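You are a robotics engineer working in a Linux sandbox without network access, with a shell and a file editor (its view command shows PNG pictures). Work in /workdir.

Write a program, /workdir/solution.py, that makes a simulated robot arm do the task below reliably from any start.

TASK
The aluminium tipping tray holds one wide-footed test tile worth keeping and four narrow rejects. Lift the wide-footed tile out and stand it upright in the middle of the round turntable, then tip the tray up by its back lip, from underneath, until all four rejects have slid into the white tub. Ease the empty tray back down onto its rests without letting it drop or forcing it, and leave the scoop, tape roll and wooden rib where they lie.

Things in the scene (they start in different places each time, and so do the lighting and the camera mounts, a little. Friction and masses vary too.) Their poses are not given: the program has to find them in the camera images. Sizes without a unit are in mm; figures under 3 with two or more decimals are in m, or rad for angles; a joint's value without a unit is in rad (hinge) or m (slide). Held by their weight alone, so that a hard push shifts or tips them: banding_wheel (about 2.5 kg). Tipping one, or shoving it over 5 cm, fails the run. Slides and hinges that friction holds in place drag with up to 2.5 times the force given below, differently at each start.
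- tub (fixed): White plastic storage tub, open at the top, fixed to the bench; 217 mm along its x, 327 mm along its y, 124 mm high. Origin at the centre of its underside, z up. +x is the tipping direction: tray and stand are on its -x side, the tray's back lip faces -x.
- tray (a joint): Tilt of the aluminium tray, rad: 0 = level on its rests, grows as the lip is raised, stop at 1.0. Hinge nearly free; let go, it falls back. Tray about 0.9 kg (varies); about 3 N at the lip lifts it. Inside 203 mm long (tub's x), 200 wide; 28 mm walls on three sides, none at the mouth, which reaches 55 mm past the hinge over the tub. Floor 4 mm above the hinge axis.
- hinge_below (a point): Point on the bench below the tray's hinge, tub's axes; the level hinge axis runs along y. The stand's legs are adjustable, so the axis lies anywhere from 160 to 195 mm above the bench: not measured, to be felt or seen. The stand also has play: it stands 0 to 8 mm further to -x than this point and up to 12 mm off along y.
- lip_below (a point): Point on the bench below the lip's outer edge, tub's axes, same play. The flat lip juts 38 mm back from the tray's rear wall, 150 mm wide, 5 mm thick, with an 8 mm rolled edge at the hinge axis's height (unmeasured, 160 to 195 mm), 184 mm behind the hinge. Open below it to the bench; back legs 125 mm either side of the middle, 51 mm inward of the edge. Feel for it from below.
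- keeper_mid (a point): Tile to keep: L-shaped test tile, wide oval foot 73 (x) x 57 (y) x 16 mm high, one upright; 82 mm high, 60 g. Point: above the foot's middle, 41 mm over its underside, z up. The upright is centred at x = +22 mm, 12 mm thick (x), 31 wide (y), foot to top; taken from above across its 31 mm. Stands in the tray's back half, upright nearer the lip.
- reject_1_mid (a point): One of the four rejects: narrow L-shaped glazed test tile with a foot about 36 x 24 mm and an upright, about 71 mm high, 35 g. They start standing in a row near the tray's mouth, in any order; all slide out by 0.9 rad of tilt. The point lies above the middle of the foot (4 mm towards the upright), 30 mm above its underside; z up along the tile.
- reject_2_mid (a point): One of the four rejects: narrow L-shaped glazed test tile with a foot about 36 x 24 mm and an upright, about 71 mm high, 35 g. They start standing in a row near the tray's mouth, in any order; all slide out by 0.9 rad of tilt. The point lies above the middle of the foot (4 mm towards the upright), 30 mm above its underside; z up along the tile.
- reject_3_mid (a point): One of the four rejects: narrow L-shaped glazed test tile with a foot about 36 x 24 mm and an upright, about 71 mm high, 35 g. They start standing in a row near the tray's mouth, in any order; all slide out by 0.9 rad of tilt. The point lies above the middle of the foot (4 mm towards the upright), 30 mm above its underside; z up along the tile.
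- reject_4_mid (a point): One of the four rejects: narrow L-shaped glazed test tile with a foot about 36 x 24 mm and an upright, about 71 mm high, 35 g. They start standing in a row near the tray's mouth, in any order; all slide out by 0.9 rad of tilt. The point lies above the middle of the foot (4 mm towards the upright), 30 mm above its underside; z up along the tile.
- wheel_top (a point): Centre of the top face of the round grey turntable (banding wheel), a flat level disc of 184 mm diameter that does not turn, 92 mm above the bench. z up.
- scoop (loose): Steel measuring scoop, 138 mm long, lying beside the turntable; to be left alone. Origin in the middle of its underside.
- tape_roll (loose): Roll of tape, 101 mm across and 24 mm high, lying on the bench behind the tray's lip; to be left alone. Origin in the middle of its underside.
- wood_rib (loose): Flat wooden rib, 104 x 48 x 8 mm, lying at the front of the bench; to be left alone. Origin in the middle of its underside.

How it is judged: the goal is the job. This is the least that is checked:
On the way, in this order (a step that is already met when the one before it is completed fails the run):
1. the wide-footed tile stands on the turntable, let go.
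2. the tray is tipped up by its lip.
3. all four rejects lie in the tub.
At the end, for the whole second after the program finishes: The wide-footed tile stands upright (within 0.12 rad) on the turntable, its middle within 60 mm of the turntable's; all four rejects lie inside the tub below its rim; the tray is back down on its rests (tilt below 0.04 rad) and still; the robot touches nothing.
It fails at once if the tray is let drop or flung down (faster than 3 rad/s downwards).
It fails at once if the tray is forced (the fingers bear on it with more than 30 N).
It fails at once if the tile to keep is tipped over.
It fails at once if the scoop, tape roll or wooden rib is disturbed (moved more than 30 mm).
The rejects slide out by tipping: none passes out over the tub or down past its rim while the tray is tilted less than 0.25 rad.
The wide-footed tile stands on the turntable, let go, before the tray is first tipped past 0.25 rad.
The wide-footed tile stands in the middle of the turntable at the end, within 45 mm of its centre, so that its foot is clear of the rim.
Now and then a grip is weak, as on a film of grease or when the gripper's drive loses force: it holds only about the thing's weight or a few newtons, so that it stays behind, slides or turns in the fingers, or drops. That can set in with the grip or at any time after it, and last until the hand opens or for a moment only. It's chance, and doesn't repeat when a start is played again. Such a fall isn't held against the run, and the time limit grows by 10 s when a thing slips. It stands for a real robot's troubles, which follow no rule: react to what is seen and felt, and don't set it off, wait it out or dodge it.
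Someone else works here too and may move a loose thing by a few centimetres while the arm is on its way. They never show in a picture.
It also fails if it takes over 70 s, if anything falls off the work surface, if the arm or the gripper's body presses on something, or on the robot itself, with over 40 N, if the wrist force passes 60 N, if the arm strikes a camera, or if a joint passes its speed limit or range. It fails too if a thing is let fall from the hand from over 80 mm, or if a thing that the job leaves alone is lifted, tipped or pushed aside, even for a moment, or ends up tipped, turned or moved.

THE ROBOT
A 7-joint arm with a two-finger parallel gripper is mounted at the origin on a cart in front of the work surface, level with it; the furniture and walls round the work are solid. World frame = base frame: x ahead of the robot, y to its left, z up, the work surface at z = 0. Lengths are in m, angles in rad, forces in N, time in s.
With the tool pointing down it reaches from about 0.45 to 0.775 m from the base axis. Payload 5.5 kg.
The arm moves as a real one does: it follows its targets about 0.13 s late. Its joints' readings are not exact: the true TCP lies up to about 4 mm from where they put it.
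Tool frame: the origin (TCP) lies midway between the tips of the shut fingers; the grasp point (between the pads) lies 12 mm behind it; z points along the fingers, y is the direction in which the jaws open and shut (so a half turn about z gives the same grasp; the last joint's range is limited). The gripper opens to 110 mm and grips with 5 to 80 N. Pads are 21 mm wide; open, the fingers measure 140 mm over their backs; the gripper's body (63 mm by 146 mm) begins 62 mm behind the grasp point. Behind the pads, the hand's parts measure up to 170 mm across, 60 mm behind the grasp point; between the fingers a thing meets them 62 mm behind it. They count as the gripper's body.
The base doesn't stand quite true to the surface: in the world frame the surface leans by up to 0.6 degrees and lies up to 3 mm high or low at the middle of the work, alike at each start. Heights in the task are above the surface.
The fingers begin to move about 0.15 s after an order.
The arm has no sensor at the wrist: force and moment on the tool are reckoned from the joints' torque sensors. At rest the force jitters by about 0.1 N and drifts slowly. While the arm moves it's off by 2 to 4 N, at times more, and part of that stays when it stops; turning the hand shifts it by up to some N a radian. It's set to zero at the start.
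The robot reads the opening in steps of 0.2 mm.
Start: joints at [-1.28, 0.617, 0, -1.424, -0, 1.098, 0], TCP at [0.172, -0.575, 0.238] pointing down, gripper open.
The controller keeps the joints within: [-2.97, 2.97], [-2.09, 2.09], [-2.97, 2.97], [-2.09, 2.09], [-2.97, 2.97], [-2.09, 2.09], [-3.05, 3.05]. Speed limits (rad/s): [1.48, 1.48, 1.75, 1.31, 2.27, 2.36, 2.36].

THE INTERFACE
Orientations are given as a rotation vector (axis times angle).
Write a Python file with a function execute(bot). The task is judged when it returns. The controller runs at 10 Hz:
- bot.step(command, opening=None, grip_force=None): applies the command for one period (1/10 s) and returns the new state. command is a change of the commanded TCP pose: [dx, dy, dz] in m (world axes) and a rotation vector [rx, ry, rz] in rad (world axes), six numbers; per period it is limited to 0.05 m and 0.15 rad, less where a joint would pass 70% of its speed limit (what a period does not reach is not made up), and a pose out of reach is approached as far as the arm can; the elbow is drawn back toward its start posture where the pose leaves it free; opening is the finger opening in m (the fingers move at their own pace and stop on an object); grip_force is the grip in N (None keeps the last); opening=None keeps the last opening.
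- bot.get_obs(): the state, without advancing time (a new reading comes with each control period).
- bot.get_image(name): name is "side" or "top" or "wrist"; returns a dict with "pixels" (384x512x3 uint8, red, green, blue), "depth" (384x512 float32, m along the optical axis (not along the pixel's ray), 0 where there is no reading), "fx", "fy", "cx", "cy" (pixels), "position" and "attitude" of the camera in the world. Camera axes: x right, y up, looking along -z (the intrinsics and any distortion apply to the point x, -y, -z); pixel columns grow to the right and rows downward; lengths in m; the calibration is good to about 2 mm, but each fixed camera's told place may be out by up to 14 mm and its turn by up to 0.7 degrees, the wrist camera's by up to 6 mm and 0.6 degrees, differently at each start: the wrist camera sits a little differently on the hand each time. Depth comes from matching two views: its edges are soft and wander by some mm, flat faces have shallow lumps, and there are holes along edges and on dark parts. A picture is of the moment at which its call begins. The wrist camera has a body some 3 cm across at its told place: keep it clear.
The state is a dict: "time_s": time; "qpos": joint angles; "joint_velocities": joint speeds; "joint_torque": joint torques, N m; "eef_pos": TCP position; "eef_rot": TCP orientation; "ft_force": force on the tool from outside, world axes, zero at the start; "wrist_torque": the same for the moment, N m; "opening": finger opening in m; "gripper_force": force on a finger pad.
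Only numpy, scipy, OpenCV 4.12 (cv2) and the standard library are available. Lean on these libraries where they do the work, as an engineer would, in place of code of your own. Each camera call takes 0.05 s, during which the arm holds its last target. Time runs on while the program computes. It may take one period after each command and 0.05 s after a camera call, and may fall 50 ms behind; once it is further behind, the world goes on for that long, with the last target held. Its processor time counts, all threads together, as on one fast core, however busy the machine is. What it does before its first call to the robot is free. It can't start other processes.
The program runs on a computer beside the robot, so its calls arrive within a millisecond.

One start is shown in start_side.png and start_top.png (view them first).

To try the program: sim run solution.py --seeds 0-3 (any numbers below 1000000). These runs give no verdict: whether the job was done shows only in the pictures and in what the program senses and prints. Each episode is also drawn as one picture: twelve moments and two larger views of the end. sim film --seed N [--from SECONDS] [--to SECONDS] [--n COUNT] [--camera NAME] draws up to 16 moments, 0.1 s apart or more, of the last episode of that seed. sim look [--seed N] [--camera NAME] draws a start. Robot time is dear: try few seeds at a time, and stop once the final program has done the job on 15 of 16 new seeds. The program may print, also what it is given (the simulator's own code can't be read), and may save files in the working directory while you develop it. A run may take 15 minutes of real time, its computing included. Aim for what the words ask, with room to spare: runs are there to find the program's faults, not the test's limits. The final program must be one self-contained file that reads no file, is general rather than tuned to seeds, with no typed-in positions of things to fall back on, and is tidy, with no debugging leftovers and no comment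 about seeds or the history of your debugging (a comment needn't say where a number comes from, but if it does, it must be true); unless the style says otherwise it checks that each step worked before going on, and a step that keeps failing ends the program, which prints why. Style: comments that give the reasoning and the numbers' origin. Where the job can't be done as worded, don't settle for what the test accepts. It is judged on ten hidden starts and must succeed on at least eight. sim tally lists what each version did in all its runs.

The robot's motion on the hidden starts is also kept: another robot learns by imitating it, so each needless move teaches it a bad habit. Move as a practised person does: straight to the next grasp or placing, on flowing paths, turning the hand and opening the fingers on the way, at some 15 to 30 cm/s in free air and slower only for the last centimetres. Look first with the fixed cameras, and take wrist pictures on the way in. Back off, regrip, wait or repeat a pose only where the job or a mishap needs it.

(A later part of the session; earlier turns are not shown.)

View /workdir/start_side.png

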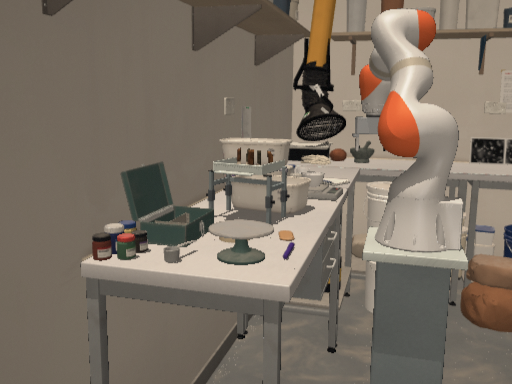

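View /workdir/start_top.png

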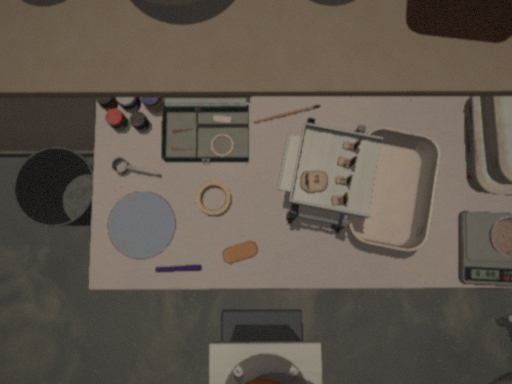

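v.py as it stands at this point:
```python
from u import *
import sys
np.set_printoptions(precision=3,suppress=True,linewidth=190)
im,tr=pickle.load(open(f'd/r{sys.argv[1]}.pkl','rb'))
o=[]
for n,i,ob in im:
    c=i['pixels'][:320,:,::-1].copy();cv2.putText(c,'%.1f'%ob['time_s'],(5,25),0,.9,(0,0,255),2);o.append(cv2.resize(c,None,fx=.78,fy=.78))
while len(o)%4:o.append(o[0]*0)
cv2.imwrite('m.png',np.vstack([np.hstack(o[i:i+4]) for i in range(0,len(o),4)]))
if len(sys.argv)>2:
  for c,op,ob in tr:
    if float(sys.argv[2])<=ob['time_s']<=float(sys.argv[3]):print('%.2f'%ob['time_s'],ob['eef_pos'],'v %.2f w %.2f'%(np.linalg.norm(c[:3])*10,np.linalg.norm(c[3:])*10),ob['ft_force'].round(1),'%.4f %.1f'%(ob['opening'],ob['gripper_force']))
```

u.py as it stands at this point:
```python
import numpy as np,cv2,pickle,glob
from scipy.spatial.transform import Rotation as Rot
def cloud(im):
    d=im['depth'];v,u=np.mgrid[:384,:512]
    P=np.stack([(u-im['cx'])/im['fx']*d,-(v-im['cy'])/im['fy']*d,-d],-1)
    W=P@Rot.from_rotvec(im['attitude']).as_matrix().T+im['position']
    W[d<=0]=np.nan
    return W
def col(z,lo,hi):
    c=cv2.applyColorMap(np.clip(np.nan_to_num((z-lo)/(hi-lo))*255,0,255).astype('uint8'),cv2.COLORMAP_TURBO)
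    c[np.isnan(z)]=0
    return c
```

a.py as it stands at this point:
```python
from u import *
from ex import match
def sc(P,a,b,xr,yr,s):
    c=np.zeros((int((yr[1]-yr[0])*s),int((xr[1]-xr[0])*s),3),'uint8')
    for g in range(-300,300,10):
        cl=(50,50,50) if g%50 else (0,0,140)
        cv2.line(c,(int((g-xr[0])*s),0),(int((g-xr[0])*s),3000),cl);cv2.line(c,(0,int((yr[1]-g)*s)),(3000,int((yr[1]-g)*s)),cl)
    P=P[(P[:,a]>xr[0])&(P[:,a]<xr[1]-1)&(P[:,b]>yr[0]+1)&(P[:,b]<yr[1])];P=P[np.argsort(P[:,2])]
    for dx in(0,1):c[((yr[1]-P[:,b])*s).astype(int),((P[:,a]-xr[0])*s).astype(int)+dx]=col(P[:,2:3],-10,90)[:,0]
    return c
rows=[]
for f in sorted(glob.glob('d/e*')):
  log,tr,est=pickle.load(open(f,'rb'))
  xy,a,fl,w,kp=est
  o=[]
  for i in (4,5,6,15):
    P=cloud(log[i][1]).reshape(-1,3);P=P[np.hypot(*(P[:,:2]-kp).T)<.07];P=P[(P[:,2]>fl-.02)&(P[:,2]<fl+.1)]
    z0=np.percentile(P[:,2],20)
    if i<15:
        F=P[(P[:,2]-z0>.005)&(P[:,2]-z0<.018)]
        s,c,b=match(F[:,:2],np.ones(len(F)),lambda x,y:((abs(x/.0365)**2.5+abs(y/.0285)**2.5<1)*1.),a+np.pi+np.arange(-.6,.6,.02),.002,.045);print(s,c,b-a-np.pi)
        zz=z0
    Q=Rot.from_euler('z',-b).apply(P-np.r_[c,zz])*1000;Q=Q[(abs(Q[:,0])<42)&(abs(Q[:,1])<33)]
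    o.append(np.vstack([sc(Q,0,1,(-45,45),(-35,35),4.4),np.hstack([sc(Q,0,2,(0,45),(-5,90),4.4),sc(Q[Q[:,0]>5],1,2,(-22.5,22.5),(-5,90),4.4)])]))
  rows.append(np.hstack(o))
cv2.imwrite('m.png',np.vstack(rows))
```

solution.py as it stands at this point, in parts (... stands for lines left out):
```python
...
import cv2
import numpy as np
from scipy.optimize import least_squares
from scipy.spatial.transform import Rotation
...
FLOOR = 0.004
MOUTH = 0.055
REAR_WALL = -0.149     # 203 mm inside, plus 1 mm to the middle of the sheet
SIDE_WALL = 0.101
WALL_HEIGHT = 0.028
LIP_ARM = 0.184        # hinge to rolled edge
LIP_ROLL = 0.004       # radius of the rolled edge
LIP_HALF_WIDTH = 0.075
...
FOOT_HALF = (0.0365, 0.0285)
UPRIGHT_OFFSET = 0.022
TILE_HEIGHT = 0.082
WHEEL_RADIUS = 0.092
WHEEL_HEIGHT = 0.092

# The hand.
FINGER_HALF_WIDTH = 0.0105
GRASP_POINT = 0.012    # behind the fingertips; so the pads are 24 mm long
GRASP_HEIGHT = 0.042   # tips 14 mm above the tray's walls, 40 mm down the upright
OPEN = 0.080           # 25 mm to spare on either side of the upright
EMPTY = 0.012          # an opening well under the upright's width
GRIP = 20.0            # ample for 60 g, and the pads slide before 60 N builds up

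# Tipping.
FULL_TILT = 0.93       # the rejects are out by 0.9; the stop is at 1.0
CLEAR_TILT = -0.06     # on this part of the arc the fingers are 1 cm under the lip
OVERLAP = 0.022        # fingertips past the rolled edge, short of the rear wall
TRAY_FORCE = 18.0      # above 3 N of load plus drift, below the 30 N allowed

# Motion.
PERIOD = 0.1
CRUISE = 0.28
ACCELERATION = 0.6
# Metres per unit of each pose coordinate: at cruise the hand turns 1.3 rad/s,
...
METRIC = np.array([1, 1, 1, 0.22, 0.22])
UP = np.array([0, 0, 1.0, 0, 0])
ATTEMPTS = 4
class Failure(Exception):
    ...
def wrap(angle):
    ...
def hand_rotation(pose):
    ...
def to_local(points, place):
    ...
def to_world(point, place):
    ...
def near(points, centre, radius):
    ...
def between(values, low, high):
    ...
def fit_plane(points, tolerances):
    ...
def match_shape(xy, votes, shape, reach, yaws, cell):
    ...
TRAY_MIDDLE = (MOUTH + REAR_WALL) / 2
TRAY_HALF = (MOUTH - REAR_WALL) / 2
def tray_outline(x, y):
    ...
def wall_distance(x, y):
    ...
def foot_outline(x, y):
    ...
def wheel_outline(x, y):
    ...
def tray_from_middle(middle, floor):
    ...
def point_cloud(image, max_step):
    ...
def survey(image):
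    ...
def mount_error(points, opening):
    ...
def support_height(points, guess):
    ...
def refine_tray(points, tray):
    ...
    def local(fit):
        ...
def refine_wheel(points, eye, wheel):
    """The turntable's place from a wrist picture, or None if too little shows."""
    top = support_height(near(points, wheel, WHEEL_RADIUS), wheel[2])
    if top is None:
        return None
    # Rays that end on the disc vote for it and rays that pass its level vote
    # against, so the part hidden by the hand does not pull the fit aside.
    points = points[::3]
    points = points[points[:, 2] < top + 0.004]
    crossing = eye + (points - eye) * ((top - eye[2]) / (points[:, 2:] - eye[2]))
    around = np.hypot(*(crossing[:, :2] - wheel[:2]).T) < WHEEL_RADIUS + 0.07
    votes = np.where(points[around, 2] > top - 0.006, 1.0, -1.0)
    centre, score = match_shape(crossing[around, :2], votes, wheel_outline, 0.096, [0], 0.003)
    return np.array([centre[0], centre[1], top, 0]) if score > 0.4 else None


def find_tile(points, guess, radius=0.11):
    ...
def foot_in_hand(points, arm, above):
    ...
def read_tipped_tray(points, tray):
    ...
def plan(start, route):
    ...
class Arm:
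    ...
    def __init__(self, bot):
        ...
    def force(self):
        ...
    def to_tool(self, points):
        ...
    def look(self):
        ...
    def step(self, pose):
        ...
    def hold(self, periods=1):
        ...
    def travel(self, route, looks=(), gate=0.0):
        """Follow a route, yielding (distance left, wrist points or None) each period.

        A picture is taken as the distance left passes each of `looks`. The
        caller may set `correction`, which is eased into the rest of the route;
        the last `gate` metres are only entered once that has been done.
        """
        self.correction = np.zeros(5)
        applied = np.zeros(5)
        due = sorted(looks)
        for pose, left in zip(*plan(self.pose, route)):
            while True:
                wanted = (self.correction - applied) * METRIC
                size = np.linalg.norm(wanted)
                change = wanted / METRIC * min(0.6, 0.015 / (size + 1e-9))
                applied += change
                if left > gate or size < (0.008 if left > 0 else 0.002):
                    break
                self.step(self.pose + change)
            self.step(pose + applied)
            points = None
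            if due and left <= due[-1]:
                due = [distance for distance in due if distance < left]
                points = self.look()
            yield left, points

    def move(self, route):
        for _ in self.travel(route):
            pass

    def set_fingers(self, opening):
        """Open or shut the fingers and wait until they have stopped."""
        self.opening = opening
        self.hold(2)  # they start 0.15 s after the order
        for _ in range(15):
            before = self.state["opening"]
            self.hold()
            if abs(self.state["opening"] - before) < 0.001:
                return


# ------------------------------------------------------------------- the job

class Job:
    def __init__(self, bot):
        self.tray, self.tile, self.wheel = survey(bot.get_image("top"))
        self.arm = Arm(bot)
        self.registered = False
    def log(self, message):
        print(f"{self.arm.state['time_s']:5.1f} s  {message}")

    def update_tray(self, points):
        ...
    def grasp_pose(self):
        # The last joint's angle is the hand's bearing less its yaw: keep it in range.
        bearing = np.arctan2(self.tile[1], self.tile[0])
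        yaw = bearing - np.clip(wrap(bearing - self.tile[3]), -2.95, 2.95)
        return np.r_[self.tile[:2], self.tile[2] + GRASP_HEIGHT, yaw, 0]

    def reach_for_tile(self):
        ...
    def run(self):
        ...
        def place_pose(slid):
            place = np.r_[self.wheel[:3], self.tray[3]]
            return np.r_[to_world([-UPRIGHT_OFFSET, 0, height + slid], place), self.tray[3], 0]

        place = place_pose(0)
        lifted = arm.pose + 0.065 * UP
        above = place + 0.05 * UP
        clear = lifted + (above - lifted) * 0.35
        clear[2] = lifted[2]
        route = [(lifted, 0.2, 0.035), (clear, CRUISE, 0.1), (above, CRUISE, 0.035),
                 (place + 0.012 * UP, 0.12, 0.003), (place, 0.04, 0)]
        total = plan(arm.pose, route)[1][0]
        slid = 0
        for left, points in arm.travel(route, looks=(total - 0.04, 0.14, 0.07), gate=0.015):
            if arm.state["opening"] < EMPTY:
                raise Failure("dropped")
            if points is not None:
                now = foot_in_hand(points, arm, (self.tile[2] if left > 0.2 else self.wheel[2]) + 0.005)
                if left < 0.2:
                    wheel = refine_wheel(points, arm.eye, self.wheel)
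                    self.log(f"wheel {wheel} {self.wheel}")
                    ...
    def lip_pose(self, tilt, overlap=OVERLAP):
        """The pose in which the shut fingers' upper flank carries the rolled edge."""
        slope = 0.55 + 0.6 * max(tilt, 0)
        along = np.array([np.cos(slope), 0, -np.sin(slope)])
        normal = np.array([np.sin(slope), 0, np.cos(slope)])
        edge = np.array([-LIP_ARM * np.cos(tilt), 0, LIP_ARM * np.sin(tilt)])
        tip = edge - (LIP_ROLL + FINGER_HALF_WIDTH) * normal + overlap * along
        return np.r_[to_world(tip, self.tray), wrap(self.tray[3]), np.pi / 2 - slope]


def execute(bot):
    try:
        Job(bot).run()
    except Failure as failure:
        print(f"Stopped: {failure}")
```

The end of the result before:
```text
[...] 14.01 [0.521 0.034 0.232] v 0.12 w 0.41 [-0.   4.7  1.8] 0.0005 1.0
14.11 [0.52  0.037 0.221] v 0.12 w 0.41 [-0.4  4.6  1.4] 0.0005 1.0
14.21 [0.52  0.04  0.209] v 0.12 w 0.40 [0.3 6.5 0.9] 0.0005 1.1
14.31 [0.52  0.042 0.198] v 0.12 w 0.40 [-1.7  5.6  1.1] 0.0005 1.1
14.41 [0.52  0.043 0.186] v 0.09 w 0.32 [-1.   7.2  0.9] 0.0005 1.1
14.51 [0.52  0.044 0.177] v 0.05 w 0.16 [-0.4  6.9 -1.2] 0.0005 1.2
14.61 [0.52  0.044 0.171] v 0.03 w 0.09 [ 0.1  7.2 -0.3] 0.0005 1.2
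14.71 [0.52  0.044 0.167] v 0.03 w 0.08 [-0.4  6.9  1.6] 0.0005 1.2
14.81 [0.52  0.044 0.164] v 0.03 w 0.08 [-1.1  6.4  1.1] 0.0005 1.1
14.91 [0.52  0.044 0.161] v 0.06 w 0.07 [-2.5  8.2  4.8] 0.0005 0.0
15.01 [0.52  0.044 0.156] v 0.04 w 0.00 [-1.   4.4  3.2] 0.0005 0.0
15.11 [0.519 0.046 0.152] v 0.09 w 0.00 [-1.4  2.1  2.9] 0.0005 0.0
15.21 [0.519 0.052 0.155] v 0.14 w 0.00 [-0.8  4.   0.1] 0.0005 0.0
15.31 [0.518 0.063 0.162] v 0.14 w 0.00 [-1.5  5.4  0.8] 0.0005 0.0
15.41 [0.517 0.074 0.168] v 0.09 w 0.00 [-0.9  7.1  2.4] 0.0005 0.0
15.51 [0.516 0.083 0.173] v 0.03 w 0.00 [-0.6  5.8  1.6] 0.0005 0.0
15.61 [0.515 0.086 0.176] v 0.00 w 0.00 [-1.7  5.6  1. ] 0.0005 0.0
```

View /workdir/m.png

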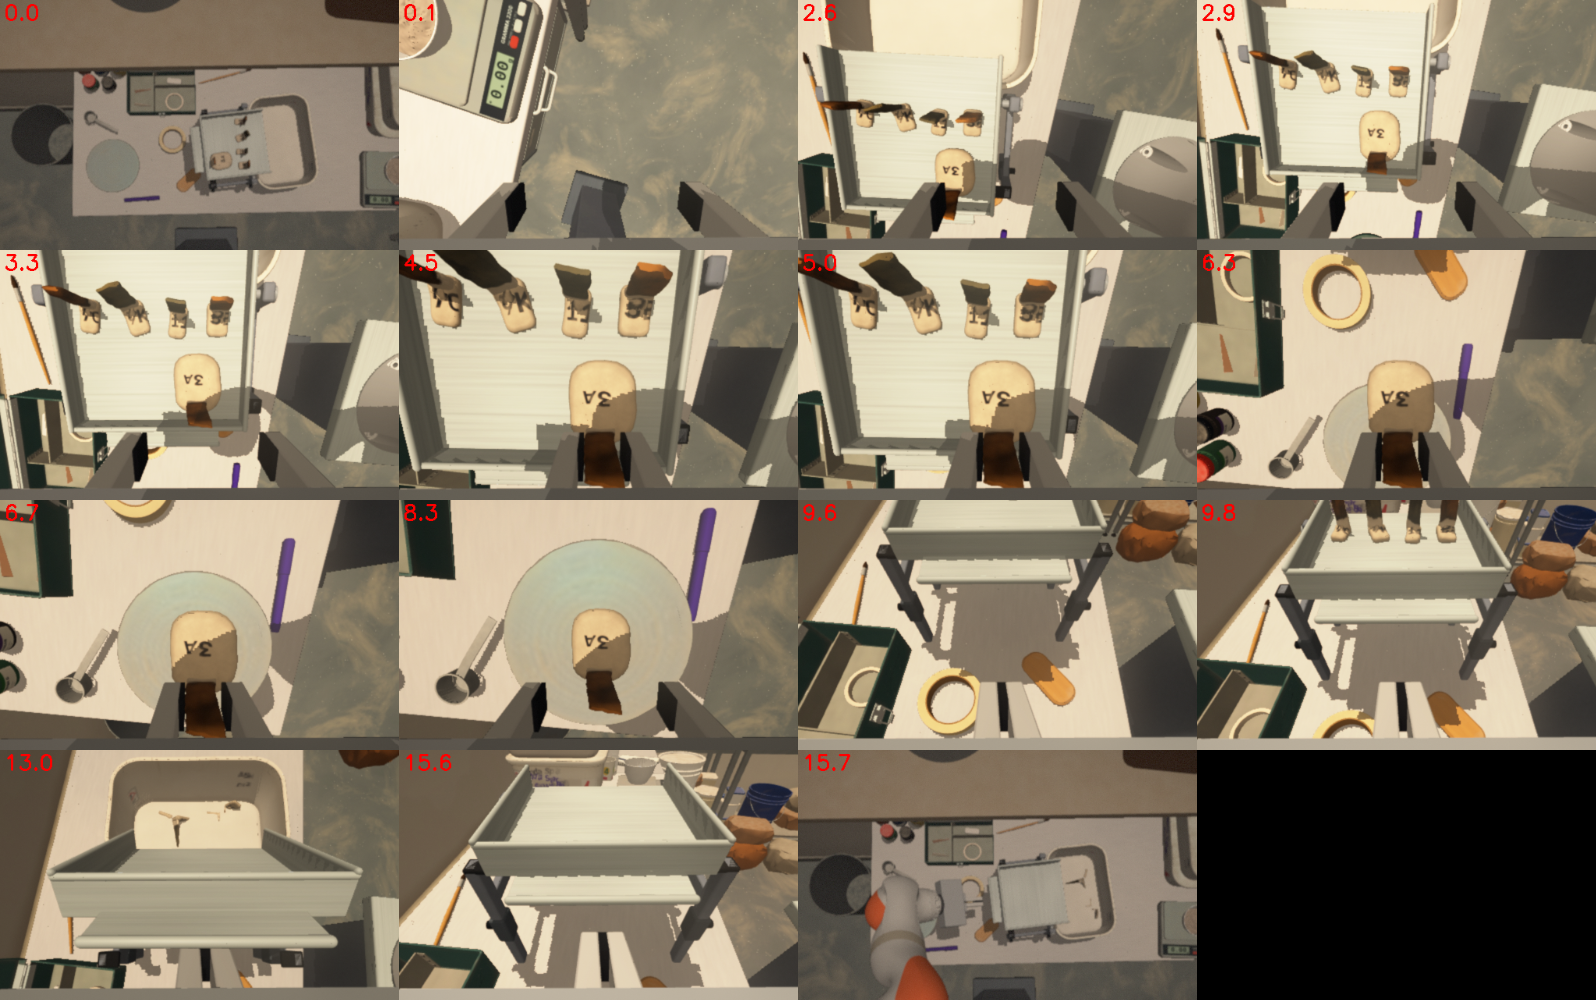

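```bash
cd /workdir; cat > job.txt <<'E'
# ------------------------------------------------------------------- the job

class Job:
    def __init__(self, bot):
        self.tray, self.tile, self.wheel = survey(bot.get_image("top"))
        self.arm = Arm(bot)
        self.tray_seen_close = False
        self.foot_at_grasp = None
        self.slid = 0.0

    def log(self, message):
        print(f"{self.arm.state['time_s']:5.1f} s  {message}")

    def update_tray(self, points):
        tray = refine_tray(points, self.tray)
        if tray is None:
            return False
        if not self.tray_seen_close:
            # The overhead camera is out by about as much at the turntable.
            self.wheel[:3] += tray[:3] - self.tray[:3]
            self.tray_seen_close = True
        self.tray = tray
        return True

    # ---- the tile

    def grasp_pose(self, place):
        # The last joint's angle is the hand's bearing less its yaw: keep it in range.
        bearing = np.arctan2(place[1], place[0])
        yaw = bearing - np.clip(wrap(bearing - place[3]), -2.95, 2.95)
        return np.r_[place[:2], place[2] + GRASP_HEIGHT + self.slid, yaw, 0]

    def wheel_pose(self):
        """The hand's pose with the foot's middle on the turntable's."""
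        centre = np.r_[self.wheel[:3], self.tray[3]]
        return self.grasp_pose(np.r_[to_world([-UPRIGHT_OFFSET, 0, 0], centre), centre[3]])

    def pick(self):
        """Come down over the upright and grip it. False if that fails."""
        arm = self.arm
        arm.opening = OPEN
        self.slid = 0.0
        grasp = self.grasp_pose(self.tile)
        depth = TILE_HEIGHT - GRASP_HEIGHT
        # From 8 cm over the upright the camera sees it ahead of the fingers.
        route = [(grasp + (depth + 0.08) * UP, CRUISE, 0.06),
                 (grasp + depth * UP, 0.16, 0.01), (grasp, 0.10, 0)]
        # The last picture is late, in case someone has moved the tile meanwhile.
        last_look = depth + 0.03
        for left, points in arm.travel(route, looks=(0.17, 0.115, last_look), gate=depth):
            if points is None:
                continue
            if not self.tray_seen_close:
                self.update_tray(points)
            tile = find_tile(points, self.tile)
            self.log(f"tile {tile}")
            if tile is not None:
                # The narrow face gives its heading to 0.1 rad: do not chase less.
                if abs(wrap(tile[3] - self.tile[3])) < 0.12:
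                    tile[3] = self.tile[3]
                self.tile = tile
                arm.correction = self.grasp_pose(tile) - grasp
            elif left <= last_look:
                self.log("the tile is not where it was")
                return False
        arm.grip()
        self.foot_at_grasp = foot_in_hand(arm.look(), arm, self.tile[2] + 0.005)
        self.log(f"grip {arm.state['opening']} {arm.state['gripper_force']} {self.foot_at_grasp}")
        if not arm.holding or self.foot_at_grasp is None:
            self.log("the fingers missed the upright")
            return False
        return True

    def tile_has_slipped(self, points, support):
        """Measure how far the tile has slid down in the fingers."""
        foot = foot_in_hand(points, self.arm, support + 0.005)
        if foot is None:
            return True
        self.slid, turned = foot - self.foot_at_grasp
        self.log(f"in hand {self.slid:.4f} {turned:.3f}")
        return self.slid > 0.005 or abs(turned) > 0.15

    def put_back(self):
        """Stand a slipping tile down again, to take a fresh grip on it."""
        arm = self.arm
        arm.hold()
        self.tile_has_slipped(arm.look(), self.tile[2])
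        rest = self.grasp_pose(self.tile)
        if arm.holding and rest[2] < arm.pose[2]:
            before = arm.force
            for _ in arm.travel([(rest, 0.08, 0)]):
                if not arm.holding or arm.force[2] - before[2] > TOUCH:
                    break

    def carry(self):
        """Take the tile to the turntable and lower it. False if the grip fails."""
        arm = self.arm
        place = self.wheel_pose()
        above = place + 0.05 * UP
        # Lift the foot 35 mm over the walls, and keep it there until it is past them.
        lifted = arm.pose.copy()
        lifted[2] = max(lifted[2] + WALL_HEIGHT + 0.035, above[2])
        clear = lifted + 0.35 * (above - lifted)
        clear[2] = lifted[2]
        route = [(lifted, 0.2, 0.035), (clear, CRUISE, 0.1), (above, CRUISE, 0.035),
                 (place + 0.012 * UP, 0.12, 0.003), (place, 0.04, 0)]
        lift_look = plan(arm.pose, route)[1][0] - 0.03
        free = None
        for left, points in arm.travel(route, looks=(lift_look, 0.11, 0.06), gate=0.015):
            if not arm.holding:
                self.log("the tile has dropped out of the fingers")
                return False
            if points is not None and lift_look is not None:
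                lift_look = None
                if self.tile_has_slipped(points, self.tile[2]):
                    self.log("the tile is slipping; putting it back")
                    self.put_back()
                    return False
            elif points is not None:
                wheel = refine_wheel(points, arm.eye, self.wheel)
                self.log(f"wheel {wheel}")
                if wheel is not None:
                    self.wheel = wheel
                # A tile that has swung comes level as its toe touches down.
                if self.tile_has_slipped(points, self.wheel[2]):
                    self.log(f"the tile has slid {self.slid * 1000:.0f} mm in the fingers")
                arm.correction = self.wheel_pose() - place
                free = arm.force
            elif free is not None and left < 0.04 and arm.force[2] - free[2] > TOUCH:
                self.log("the tile touched down early")
                break
        return True

    def find_again(self):
        """Let go, rise, and find where the tile stands now."""
        arm = self.arm
        arm.release()
        view = arm.pose.copy()
        view[2] = max(view[2], self.tray[2] + TILE_HEIGHT + 0.06)
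        arm.move([(view, 0.2, 0)])
        points = arm.look()
        for level in (self.tray[2] + FLOOR, self.wheel[2], self.wheel[2] - WHEEL_HEIGHT):
            tile = find_tile(points, np.r_[view[:2], level, 0], 0.15)
            if tile is not None:
                self.tile = tile
                return
        raise Failure("the tile is nowhere to be seen standing")

    # ---- the tray

    def lip_pose(self, tilt, overlap):
        """The pose in which the shut fingers' upper flank carries the rolled edge.

        The fingers slope down under the lip, enough to keep the wrist well over
        the tile on the turntable, and steepen so that they always slope more
        than the tray. `overlap` is how far their tips reach past the edge.
        """
        slope = 0.6 + 0.55 * max(tilt, 0)
        along = np.array([np.cos(slope), 0, -np.sin(slope)])
        normal = np.array([np.sin(slope), 0, np.cos(slope)])
        edge = np.array([-LIP_ARM * np.cos(tilt), 0, LIP_ARM * np.sin(tilt)])
        tip = edge - (LIP_ROLL + FINGER_HALF_WIDTH) * normal + overlap * along
        # A distant lip is taken on its nearer half, as the trailing wrist is
        # further out still and would come to the end of its reach.
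        middle = np.r_[to_world([-LIP_ARM, 0, 0], self.tray), self.tray[3]]
        base = to_local(np.zeros(3), middle)
        tip[1] = np.sign(base[1]) * np.clip(np.hypot(*base[:2]) - 0.62, 0, 0.035)
        return np.r_[to_world(tip, self.tray), wrap(self.tray[3]), np.pi / 2 - slope]

    def lip_arc(self, tilts, overlaps):
        """A route about the hinge, slow where the tray leaves or meets its rests."""
        steps = int(np.ptp(tilts) / 0.045) + 2
        return [(self.lip_pose(tilt, overlap), 0.035 if abs(tilt) < 0.05 else 0.13, 0.003)
                for tilt, overlap in np.linspace(*np.c_[tilts, overlaps], steps)[1:]]

    def leave_tile_for_lip(self):
        """Let go and slip the fingers under the lip. False if the tile stands badly."""
        arm = self.arm
        arm.release()
        under = self.lip_pose(CLEAR_TILT, OVERLAPS[0])
        risen = arm.pose + 0.065 * UP
        route = [(risen, 0.2, 0.03), (self.lip_pose(CLEAR_TILT, -0.04), CRUISE, 0.04),
                 (under, 0.10, 0)]
        rise_look = plan(arm.pose, route)[1][0] - 0.035
        stands = seen = False
        for left, points in arm.travel(route, looks=(rise_look, 0.12, 0.07), gate=0.04):
            if points is not None and not stands:
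                stands = self.tile_is_centred(points)
                if not stands:
                    return False
            elif points is not None:
                seen |= self.update_tray(points)
                self.log(f"tray {seen} {self.tray}")
                arm.correction = self.lip_pose(CLEAR_TILT, OVERLAPS[0]) - under
            if left < rise_look - 0.07:  # clear of the upright
                arm.opening = 0.0
            if left < 0.06 and not (seen or self.tray_seen_close):
                raise Failure("the wrist camera cannot make out the tray")
        return True

    def tile_is_centred(self, points):
        wheel = refine_wheel(points, self.arm.eye, self.wheel)
        if wheel is not None:
            self.wheel = wheel
        tile = find_tile(points, self.wheel)
        if tile is None:
            self.log("the tile does not stand on the turntable")
            return False
        off = np.linalg.norm((to_world([UPRIGHT_OFFSET, 0, 0], tile) - self.wheel)[:2]) if False else np.linalg.norm(to_world([UPRIGHT_OFFSET, 0, 0], tile)[:2] - self.wheel[:2])
        self.log(f"the tile stands {off * 1000:.0f} mm from the turntable's centre")
        return off < 0.03  # 45 mm are allowed

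    def tip(self):
        """Raise the tray until it is empty, ease it down and draw the fingers out."""
        arm = self.arm
        before = arm.force
        tilt, trouble = FULL_TILT, None
        for _ in arm.travel(self.lip_arc((CLEAR_TILT, FULL_TILT), OVERLAPS[:2])):
            if np.linalg.norm(arm.force - before) > TRAY_FORCE:
                x, _, z = to_local(arm.pose[:3], self.tray)
                tilt, trouble = np.arctan2(z, -x), "the tray resists being tipped"
                break
        else:
            for _ in range(10):  # a last reject may still be sliding
                arm.hold()
                seen, loaded = read_tipped_tray(arm.look(), self.tray)
                if not loaded:
                    break
            self.log(f"tray tipped to {seen:.2f} rad, {'not ' if loaded else ''}empty")
        arm.move(self.lip_arc((tilt, CLEAR_TILT), OVERLAPS[1:])
                 + [(self.lip_pose(CLEAR_TILT, -0.02), 0.15, 0)])
        self.log(f"{read_tipped_tray(arm.look(), self.tray)} {trouble}")

    def run(self):
        for _ in range(ATTEMPTS):
            if self.pick() and self.carry() and self.leave_tile_for_lip():
                break
            self.find_again()
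        else:
            raise Failure(f"the tile is not on the turntable after {ATTEMPTS} attempts")
        self.tip()


def execute(bot):
    try:
        Job(bot).run()
    except Failure as failure:
        print(f"Stopped: {failure}")
E
python3 - <<'E'
s=open('solution.py').read()
s=s[:s.index('# ------------------------------------------------------------------- the job')]+open('job.txt').read()
s=s.replace('''OVERLAP = 0.022        # fingertips past the rolled edge, short of the rear wall
''','''# Fingertips past the rolled edge: at first, at the top, and back down. Drawing
# them out all the while makes friction help lift the edge instead of wedging it.
OVERLAPS = (0.030, 0.021, 0.016)
''')
s=s.replace('''before 60 N builds up
''','''before 60 N builds up
TOUCH = 8.0            # twice the force reading's error while the arm moves
''')
a=s.index('    def set_fingers');b=s.index('# ------------------------------------------------------------------- the job')
s=s[:a]+'''    @property
    def holding(self):
        return self.state["opening"] > EMPTY

    def grip(self):
        """Shut the fingers and wait until they bear on something, or meet."""
        self.opening = 0.0
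        for _ in range(10):
            self.hold()
            if self.state["gripper_force"] > GRIP / 2 or not self.holding:
                return

    def release(self):
        """Open the fingers and wait until they are well clear of the upright."""
        self.opening = OPEN
        for _ in range(15):
            if self.state["opening"] > 0.055:
                return
            self.hold()
        raise Failure("the fingers do not open")


'''+s[b:]
s=s.replace('''                if left > gate or size < (0.008 if left > 0 else 0.002):
''','''                if left > gate or np.linalg.norm(wanted[:3]) < 0.008:
''')
s=s.replace("score > 0.4 else None","score > 0.3 else None")
open('solution.py','w').write(s)
E
cat solution.py tail.py > dev.py; sim run dev.py --seeds 2-7
```

```text
seed 2: ran (17.22 s, 0.07 s of it while the program computed)
  peaks (forces smoothed over 0.04 s; joint_speed as a share of its limit): {'wrist_N': 5.71, 'joint_speed': 0.39}
  printed:
      2.7 s  tile [ 0.6178 -0.0915  0.1658 -2.0627]
      3.0 s  tile [ 0.6186 -0.0918  0.1657 -2.0774]
      3.4 s  tile [ 0.6187 -0.0924  0.166  -2.109 ]
      4.4 s  grip 0.026169 19.96116667985916 [ 0.0398 -0.0389]
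      4.9 s  in hand 0.0001 0.002
      6.7 s  wheel [0.48   0.3368 0.0854 0.    ]
      6.7 s  in hand 0.0000 0.001
      7.0 s  wheel [0.48   0.3371 0.0848 0.    ]
      7.0 s  in hand 0.0000 0.000
      8.3 s  the tile stands 1 mm from the turntable's centre
     10.0 s  tray True [ 0.5676 -0.2057  0.1618 -1.7967]
     10.2 s  tray True [ 0.5679 -0.2058  0.1622 -1.7981]
     13.2 s  tray tipped to 0.92 rad, empty
     15.8 s  (np.float64(0.006573920031410538), np.False_) None
    rec 0.38481
seed 3: ran (16.72 s, 0.07 s of it while the program computed)
  peaks (forces smoothed over 0.04 s; joint_speed as a share of its limit): {'wrist_N': 11.51, 'joint_speed': 0.33}
  printed:
      2.4 s  tile [ 0.4975 -0.0822  0.1774 -1.6268]
      2.7 s  tile [ 0.4979 -0.0824  0.1768 -1.6299]
      3.1 s  tile [ 0.4976 -0.0824  0.1765 -1.638 ]
      4.1 s  grip 0.026169 19.97876286506653 [ 0.0396 -0.0434]
      4.6 s  in hand 0.0002 0.003
      6.3 s  wheel None
      6.3 s  in hand 0.0029 -0.066
      6.6 s  wheel [0.4791 0.3358 0.0851 0.    ]
      6.6 s  in hand 0.0028 -0.069
      7.2 s  the tile touched down early
      7.9 s  the tile stands 1 mm from the turntable's centre
      9.5 s  tray True [ 0.5306 -0.2042  0.1718 -1.606 ]
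      9.7 s  tray True [ 0.5306 -0.2046  0.1723 -1.6076]
     12.7 s  tray tipped to 0.92 rad, empty
     15.3 s  (np.float64(0.008185388706545803), np.False_) None
    rec 0.39911
seed 4: ran (17.12 s, 0.07 s of it while the program computed)
  peaks (forces smoothed over 0.04 s; joint_speed as a share of its limit): {'wrist_N': 5.09, 'joint_speed': 0.37}
  printed:
      2.8 s  tile None
      3.1 s  tile [ 0.6315 -0.0649  0.1876 -1.807 ]
      3.5 s  tile [ 0.6324 -0.0657  0.1874 -1.862 ]
      4.5 s  grip 0.026169 19.994883835315704 [ 0.0399 -0.0379]
      5.0 s  in hand -0.0002 -0.006
      6.7 s  wheel [0.4791 0.3363 0.0854 0.    ]
      6.7 s  in hand -0.0001 -0.003
      7.0 s  wheel [0.4793 0.3373 0.0852 0.    ]
      7.0 s  in hand -0.0001 -0.005
      8.3 s  the tile stands 1 mm from the turntable's centre
      9.9 s  tray True [ 0.6004 -0.1804  0.1823 -1.7899]
     10.1 s  tray True [ 0.6005 -0.1807  0.1828 -1.7911]
     13.1 s  tray tipped to 0.92 rad, empty
     15.7 s  (np.float64(0.007262986208050427), np.False_) None
    rec 0.39519
seed 5: ran (17.02 s, 0.07 s of it while the program computed)
  peaks (forces smoothed over 0.04 s; joint_speed as a share of its limit): {'wrist_N': 4.74, 'joint_speed': 0.44}
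  printed:
      2.9 s  tile None
      3.2 s  tile [ 0.6566 -0.0285  0.1734 -1.9331]
      3.6 s  tile [ 0.6569 -0.0291  0.1735 -1.9588]
      4.6 s  grip 0.026169 19.947753846645355 [ 0.0401 -0.0356]
      5.1 s  in hand -0.0002 -0.006
      6.7 s  wheel [0.4802 0.3353 0.0856 0.    ]
      6.7 s  in hand 0.0000 -0.000
      7.0 s  wheel [0.4803 0.3364 0.0852 0.    ]
      7.0 s  in hand -0.0001 -0.003
      8.3 s  the tile stands 1 mm from the turntable's centre
      9.8 s  tray True [ 0.5819 -0.1422  0.1691 -1.7251]
     10.0 s  tray True [ 0.5824 -0.1424  0.1695 -1.7239]
     13.0 s  tray tipped to 0.93 rad, empty
     15.6 s  (np.float64(0.0072601823558250365), np.False_) None
    rec 0.37225
seed 6: ran (16.91 s, 0.06 s of it while the program computed)
  peaks (forces smoothed over 0.04 s; joint_speed as a share of its limit): {'wrist_N': 4.6, 'joint_speed': 0.33}
  printed:
      2.5 s  tile [ 0.5404 -0.0755  0.1832 -1.4387]
      2.8 s  tile [ 0.5414 -0.0756  0.1827 -1.4628]
      3.2 s  tile [ 0.5416 -0.0766  0.1825 -1.4619]
      4.2 s  grip 0.026169 19.982188045978546 [ 0.0391 -0.043 ]
      4.7 s  in hand -0.0001 -0.004
      6.4 s  wheel None
      6.4 s  in hand 0.0001 0.002
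      6.7 s  wheel [0.4784 0.3385 0.0846 0.    ]
      6.7 s  in hand 0.0001 0.002
      8.0 s  the tile stands 1 mm from the turntable's centre
      9.6 s  tray True [ 0.5702 -0.2011  0.178  -1.6815]
      9.9 s  tray True [ 0.5698 -0.2014  0.1788 -1.6846]
     12.9 s  tray tipped to 0.92 rad, empty
     15.5 s  (np.float64(0.008061510328211813), np.False_) None
    rec 0.37651
seed 7: stopped at 12.73 s: the force at the wrist passed 60 N (12.73 s, 0.07 s of it while the program computed)
  peaks (forces smoothed over 0.04 s; joint_speed as a share of its limit): {'wrist_N': 62.19, 'joint_speed': 0.37}
  printed:
      2.8 s  tile [ 0.6091 -0.0182  0.1592 -1.8733]
      3.1 s  tile [ 0.6093 -0.019   0.1588 -1.9682]
      3.5 s  tile [ 0.6103 -0.0197  0.1586 -1.922 ]
      4.5 s  grip 0.026169 20.004181866534054 [ 0.0394 -0.0393]
      5.0 s  in hand -0.0002 -0.008
      6.5 s  wheel [0.479  0.3381 0.0854 0.    ]
      6.5 s  in hand -0.0000 -0.004
      6.8 s  wheel [0.4792 0.3365 0.0846 0.    ]
      6.8 s  in hand -0.0000 -0.002
      8.1 s  the tile stands 3 mm from the turntable's centre
      9.6 s  tray True [ 0.5881 -0.137   0.1537 -1.7396]
      9.8 s  tray True [ 0.5882 -0.1373  0.1545 -1.7401]
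    rec 0.39069
seed 2 drawn, picture: /workdir/pics/film_16_2.png
seed 3 drawn, picture: /workdir/pics/film_16_3.png
seed 4 drawn, picture: /workdir/pics/film_16_4.png
seed 5 drawn, picture: /workdir/pics/film_16_5.png
seed 6 drawn, picture: /workdir/pics/film_16_6.png
seed 7 drawn, picture: /workdir/pics/film_16_7.png
6 run
```

```bash
cd /workdir; python3 v.py 0.39911 4 8;echo; python3 v.py 0.39069 10.5 13; sim film --seed 7 --from 11.6 --to 12.7 --n 12 --camera wrist; sim film --seed 7 --from 10.2 --to 12.7 --n 6 --camera side
```

View /workdir/pics/film_16_7.png

```text
4.03 [ 0.498 -0.082  0.219] v 0.00 w 0.00 [-0.3  0.1 -0.7] 0.0344 0.0
4.12 [ 0.498 -0.082  0.219] v 0.00 w 0.00 [-0.3  0.1  2.5] 0.0262 20.0
4.28 [ 0.498 -0.082  0.219] v 0.03 w 0.00 [-0.7 -0.1 -2. ] 0.0262 20.0
4.38 [ 0.497 -0.082  0.222] v 0.08 w 0.00 [-1.6 -1.5 -3. ] 0.0262 20.0
4.47 [ 0.497 -0.082  0.229] v 0.14 w 0.00 [-0.9 -1.2 -4. ] 0.0262 20.0
4.58 [ 0.498 -0.082  0.242] v 0.17 w 0.00 [-0.7 -1.6 -4.9] 0.0262 20.0
4.72 [ 0.498 -0.08   0.26 ] v 0.15 w 0.00 [-0.5 -2.9 -3.9] 0.0262 20.0
4.83 [ 0.497 -0.073  0.271] v 0.15 w 0.00 [-1.1 -2.  -1.2] 0.0262 20.0
4.92 [ 0.496 -0.061  0.278] v 0.19 w 0.01 [ 0.3 -5.3 -2.1] 0.0262 20.0
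5.03 [ 0.495 -0.043  0.281] v 0.24 w 0.01 [ 1.5 -4.7 -2.1] 0.0262 20.0
5.12 [ 0.494 -0.02   0.281] v 0.27 w 0.01 [ 0.4 -3.8 -2.3] 0.0262 20.0
5.22 [0.493 0.006 0.28 ] v 0.27 w 0.01 [ 0.5 -1.9 -3.3] 0.0262 20.0
5.33 [0.491 0.033 0.278] v 0.27 w 0.01 [-0.1 -3.8 -1.6] 0.0262 20.0
5.42 [0.489 0.06  0.275] v 0.27 w 0.01 [ 0.3 -2.4 -2. ] 0.0262 20.0
5.53 [0.488 0.086 0.27 ] v 0.27 w 0.01 [ 1.3 -1.6 -2.6] 0.0262 20.0
5.62 [0.486 0.112 0.265] v 0.27 w 0.01 [ 0.4 -2.7 -1.9] 0.0262 20.0
5.72 [0.485 0.139 0.258] v 0.27 w 0.01 [ 0.9 -3.2 -0.6] 0.0262 20.0
5.83 [0.483 0.164 0.249] v 0.27 w 0.01 [ 1.3 -2.1 -2.4] 0.0262 11.2
5.92 [0.482 0.19  0.241] v 0.27 w 0.01 [-0.8 -1.9 -2.4] 0.0262 20.0
6.03 [0.48  0.215 0.232] v 0.27 w 0.01 [-0.6 -0.8 -2.6] 0.0262 20.0
6.12 [0.479 0.241 0.223] v 0.27 w 0.01 [-0.8 -2.  -2. ] 0.0262 20.0
6.22 [0.477 0.266 0.214] v 0.27 w 0.01 [-0.8 -3.2 -1.8] 0.0262 20.0
6.33 [0.475 0.292 0.205] v 0.27 w 0.01 [-0.2 -1.7 -1.8] 0.0262 20.0
6.47 [0.473 0.321 0.194] v 0.21 w 0.01 [-0.1 -4.6 -1.2] 0.0262 20.0
6.58 [0.473 0.338 0.188] v 0.17 w 0.00 [ 0.6 -0.8  0. ] 0.0262 20.0
6.72 [0.472 0.355 0.176] v 0.17 w 0.00 [-1.3 -0.7  1.2] 0.0262 20.0
6.83 [0.475 0.358 0.164] v 0.14 w 0.00 [-1.  -1.7 -1.8] 0.0262 20.0
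6.92 [0.478 0.359 0.151] v 0.08 w 0.00 [-0.9 -0.8 -3. ] 0.0262 20.0
7.03 [0.479 0.358 0.142] v 0.04 w 0.00 [-0.3 -2.5 -1.6] 0.0262 20.0
7.12 [0.479 0.358 0.137] v 0.04 w 0.00 [ 0.1 -3.1 -1.6] 0.0262 20.0
7.22 [0.48  0.358 0.133] v 0.02 w 0.00 [-2.6  7.  11.5] 0.0262 20.0
7.33 [0.48  0.358 0.131] v 0.00 w 0.00 [-2.6  3.9  7.9] 0.0262 20.0
7.42 [0.48  0.358 0.13 ] v 0.00 w 0.00 [-0.5 -1.8 -1.5] 0.0353 0.0
7.53 [0.48  0.358 0.13 ] v 0.00 w 0.00 [-0.7 -1.7 -1.4] 0.0692 0.0
7.62 [0.48  0.358 0.13 ] v 0.03 w 0.00 [-0.6 -1.4 -2.4] 0.0787 0.0
7.72 [0.48  0.358 0.133] v 0.09 w 0.00 [-0.1 -1.8 -3.7] 0.0798 0.0
7.83 [0.48  0.358 0.141] v 0.15 w 0.00 [ 0.4 -1.4 -5. ] 0.0800 0.0
7.92 [0.48  0.358 0.154] v 0.18 w 0.03 [ 0.5 -1.2 -3.4] 0.0800 0.0

picture: /workdir/pics/part_0_7.png
picture: /workdir/pics/part_1_7.png
Traceback (most recent call last):
  File "/workdir/v.py", line 4, in <module>
    im,tr=pickle.load(open(f'd/r{sys.argv[1]}.pkl','rb'))
                      ~~~~^^^^^^^^^^^^^^^^^^^^^^^^^^^^^^
FileNotFoundError: [Errno 2] No such file or directory: 'd/r0.39069.pkl'
```

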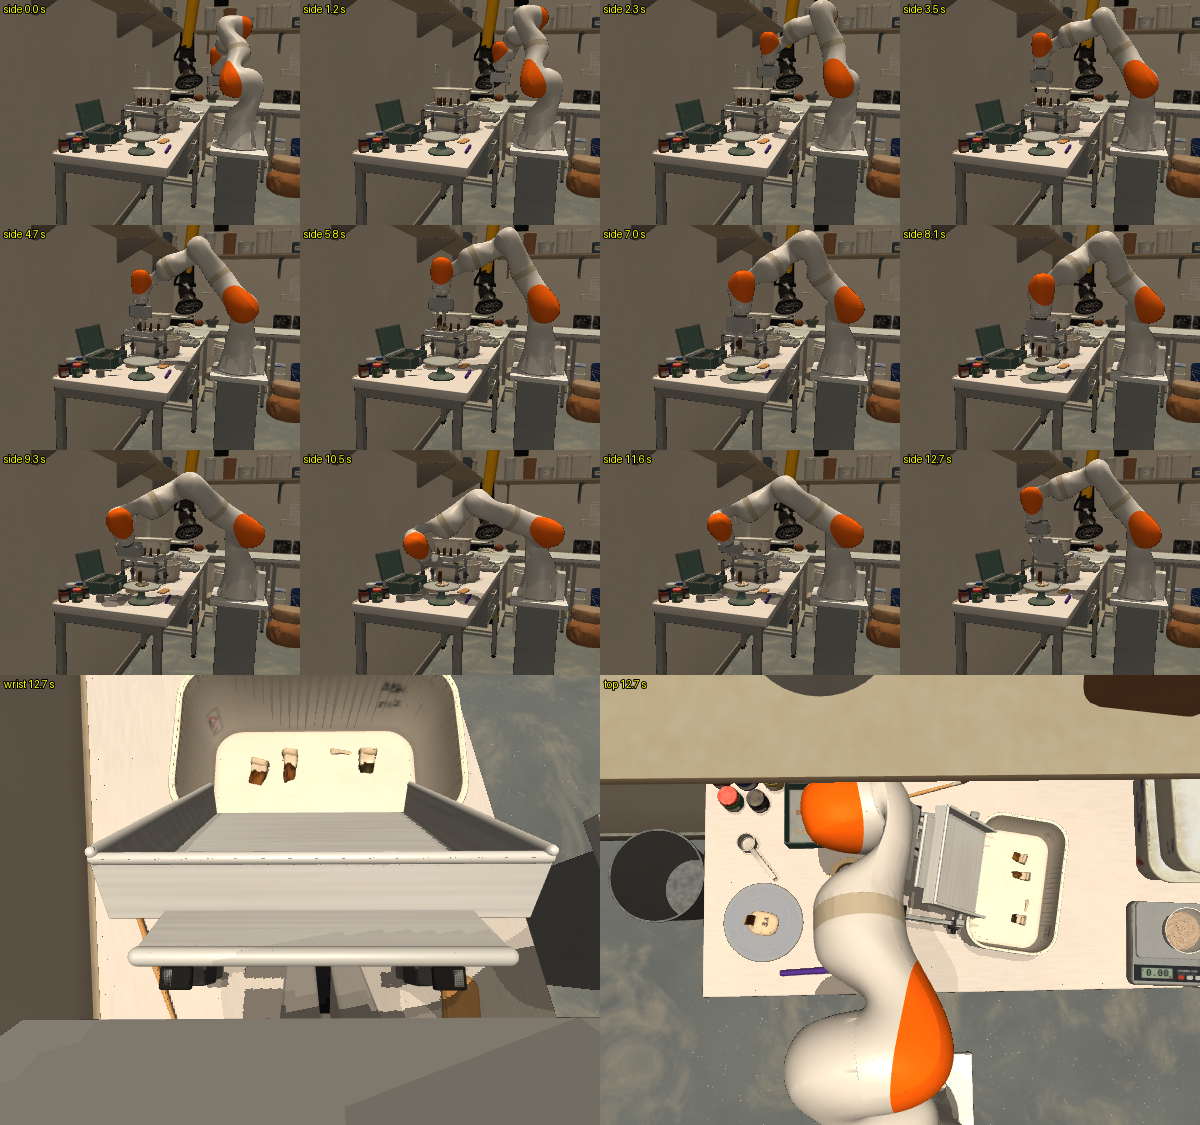

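View /workdir/pics/part_0_7.png

```bash
cd /workdir; cat > a.py <<'E'
from solution import *
from u import col
import pickle,glob
class B:
    def get_obs(s):return s.e[2]
    def get_image(s,n):return s.e[1]
def sc(P,a,b,xr,yr,s):
    c=np.zeros((int((yr[1]-yr[0])*s),int((xr[1]-xr[0])*s),3),'uint8')
    for g in range(-300,300,10):
        cl=(50,50,50) if g%50 else (0,0,140)
        cv2.line(c,(int((g-xr[0])*s),0),(int((g-xr[0])*s),3000),cl);cv2.line(c,(0,int((yr[1]-g)*s)),(3000,int((yr[1]-g)*s)),cl)
    P=P[(P[:,a]>xr[0])&(P[:,a]<xr[1]-1)&(P[:,b]>yr[0]+1)&(P[:,b]<yr[1])];P=P[np.argsort(P[:,2])]
    c[((yr[1]-P[:,b])*s).astype(int),((P[:,a]-xr[0])*s).astype(int)]=col(P[:,2:3],-200,50)[:,0]
    return c
o=[]
for f in sorted(glob.glob('d/e*')):
    log,tr,est=pickle.load(open(f,'rb'))
    tray,tile,wheel=survey(log[0][1]);b=B();b.e=log[1];arm=Arm(b);b.e=log[5];tray=refine_tray(arm.look(),tray)
    A=[]
    for i in (2,3,4,14,15):b.e=log[i];A.append(to_local(arm.look(),tray)*1000)
    P=np.vstack(A);P=P[P[:,2]<40]
    o.append(np.hstack([sc(P[P[:,2]<-15],0,1,(-50,260),(-190,190),1.5),sc(P[abs(P[:,1])<95],0,2,(-50,260),(-200,0),2.85)]))
cv2.imwrite('m.png',np.vstack([i[:568] for i in o]))
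E
python3 a.py
```

View /workdir/m.png

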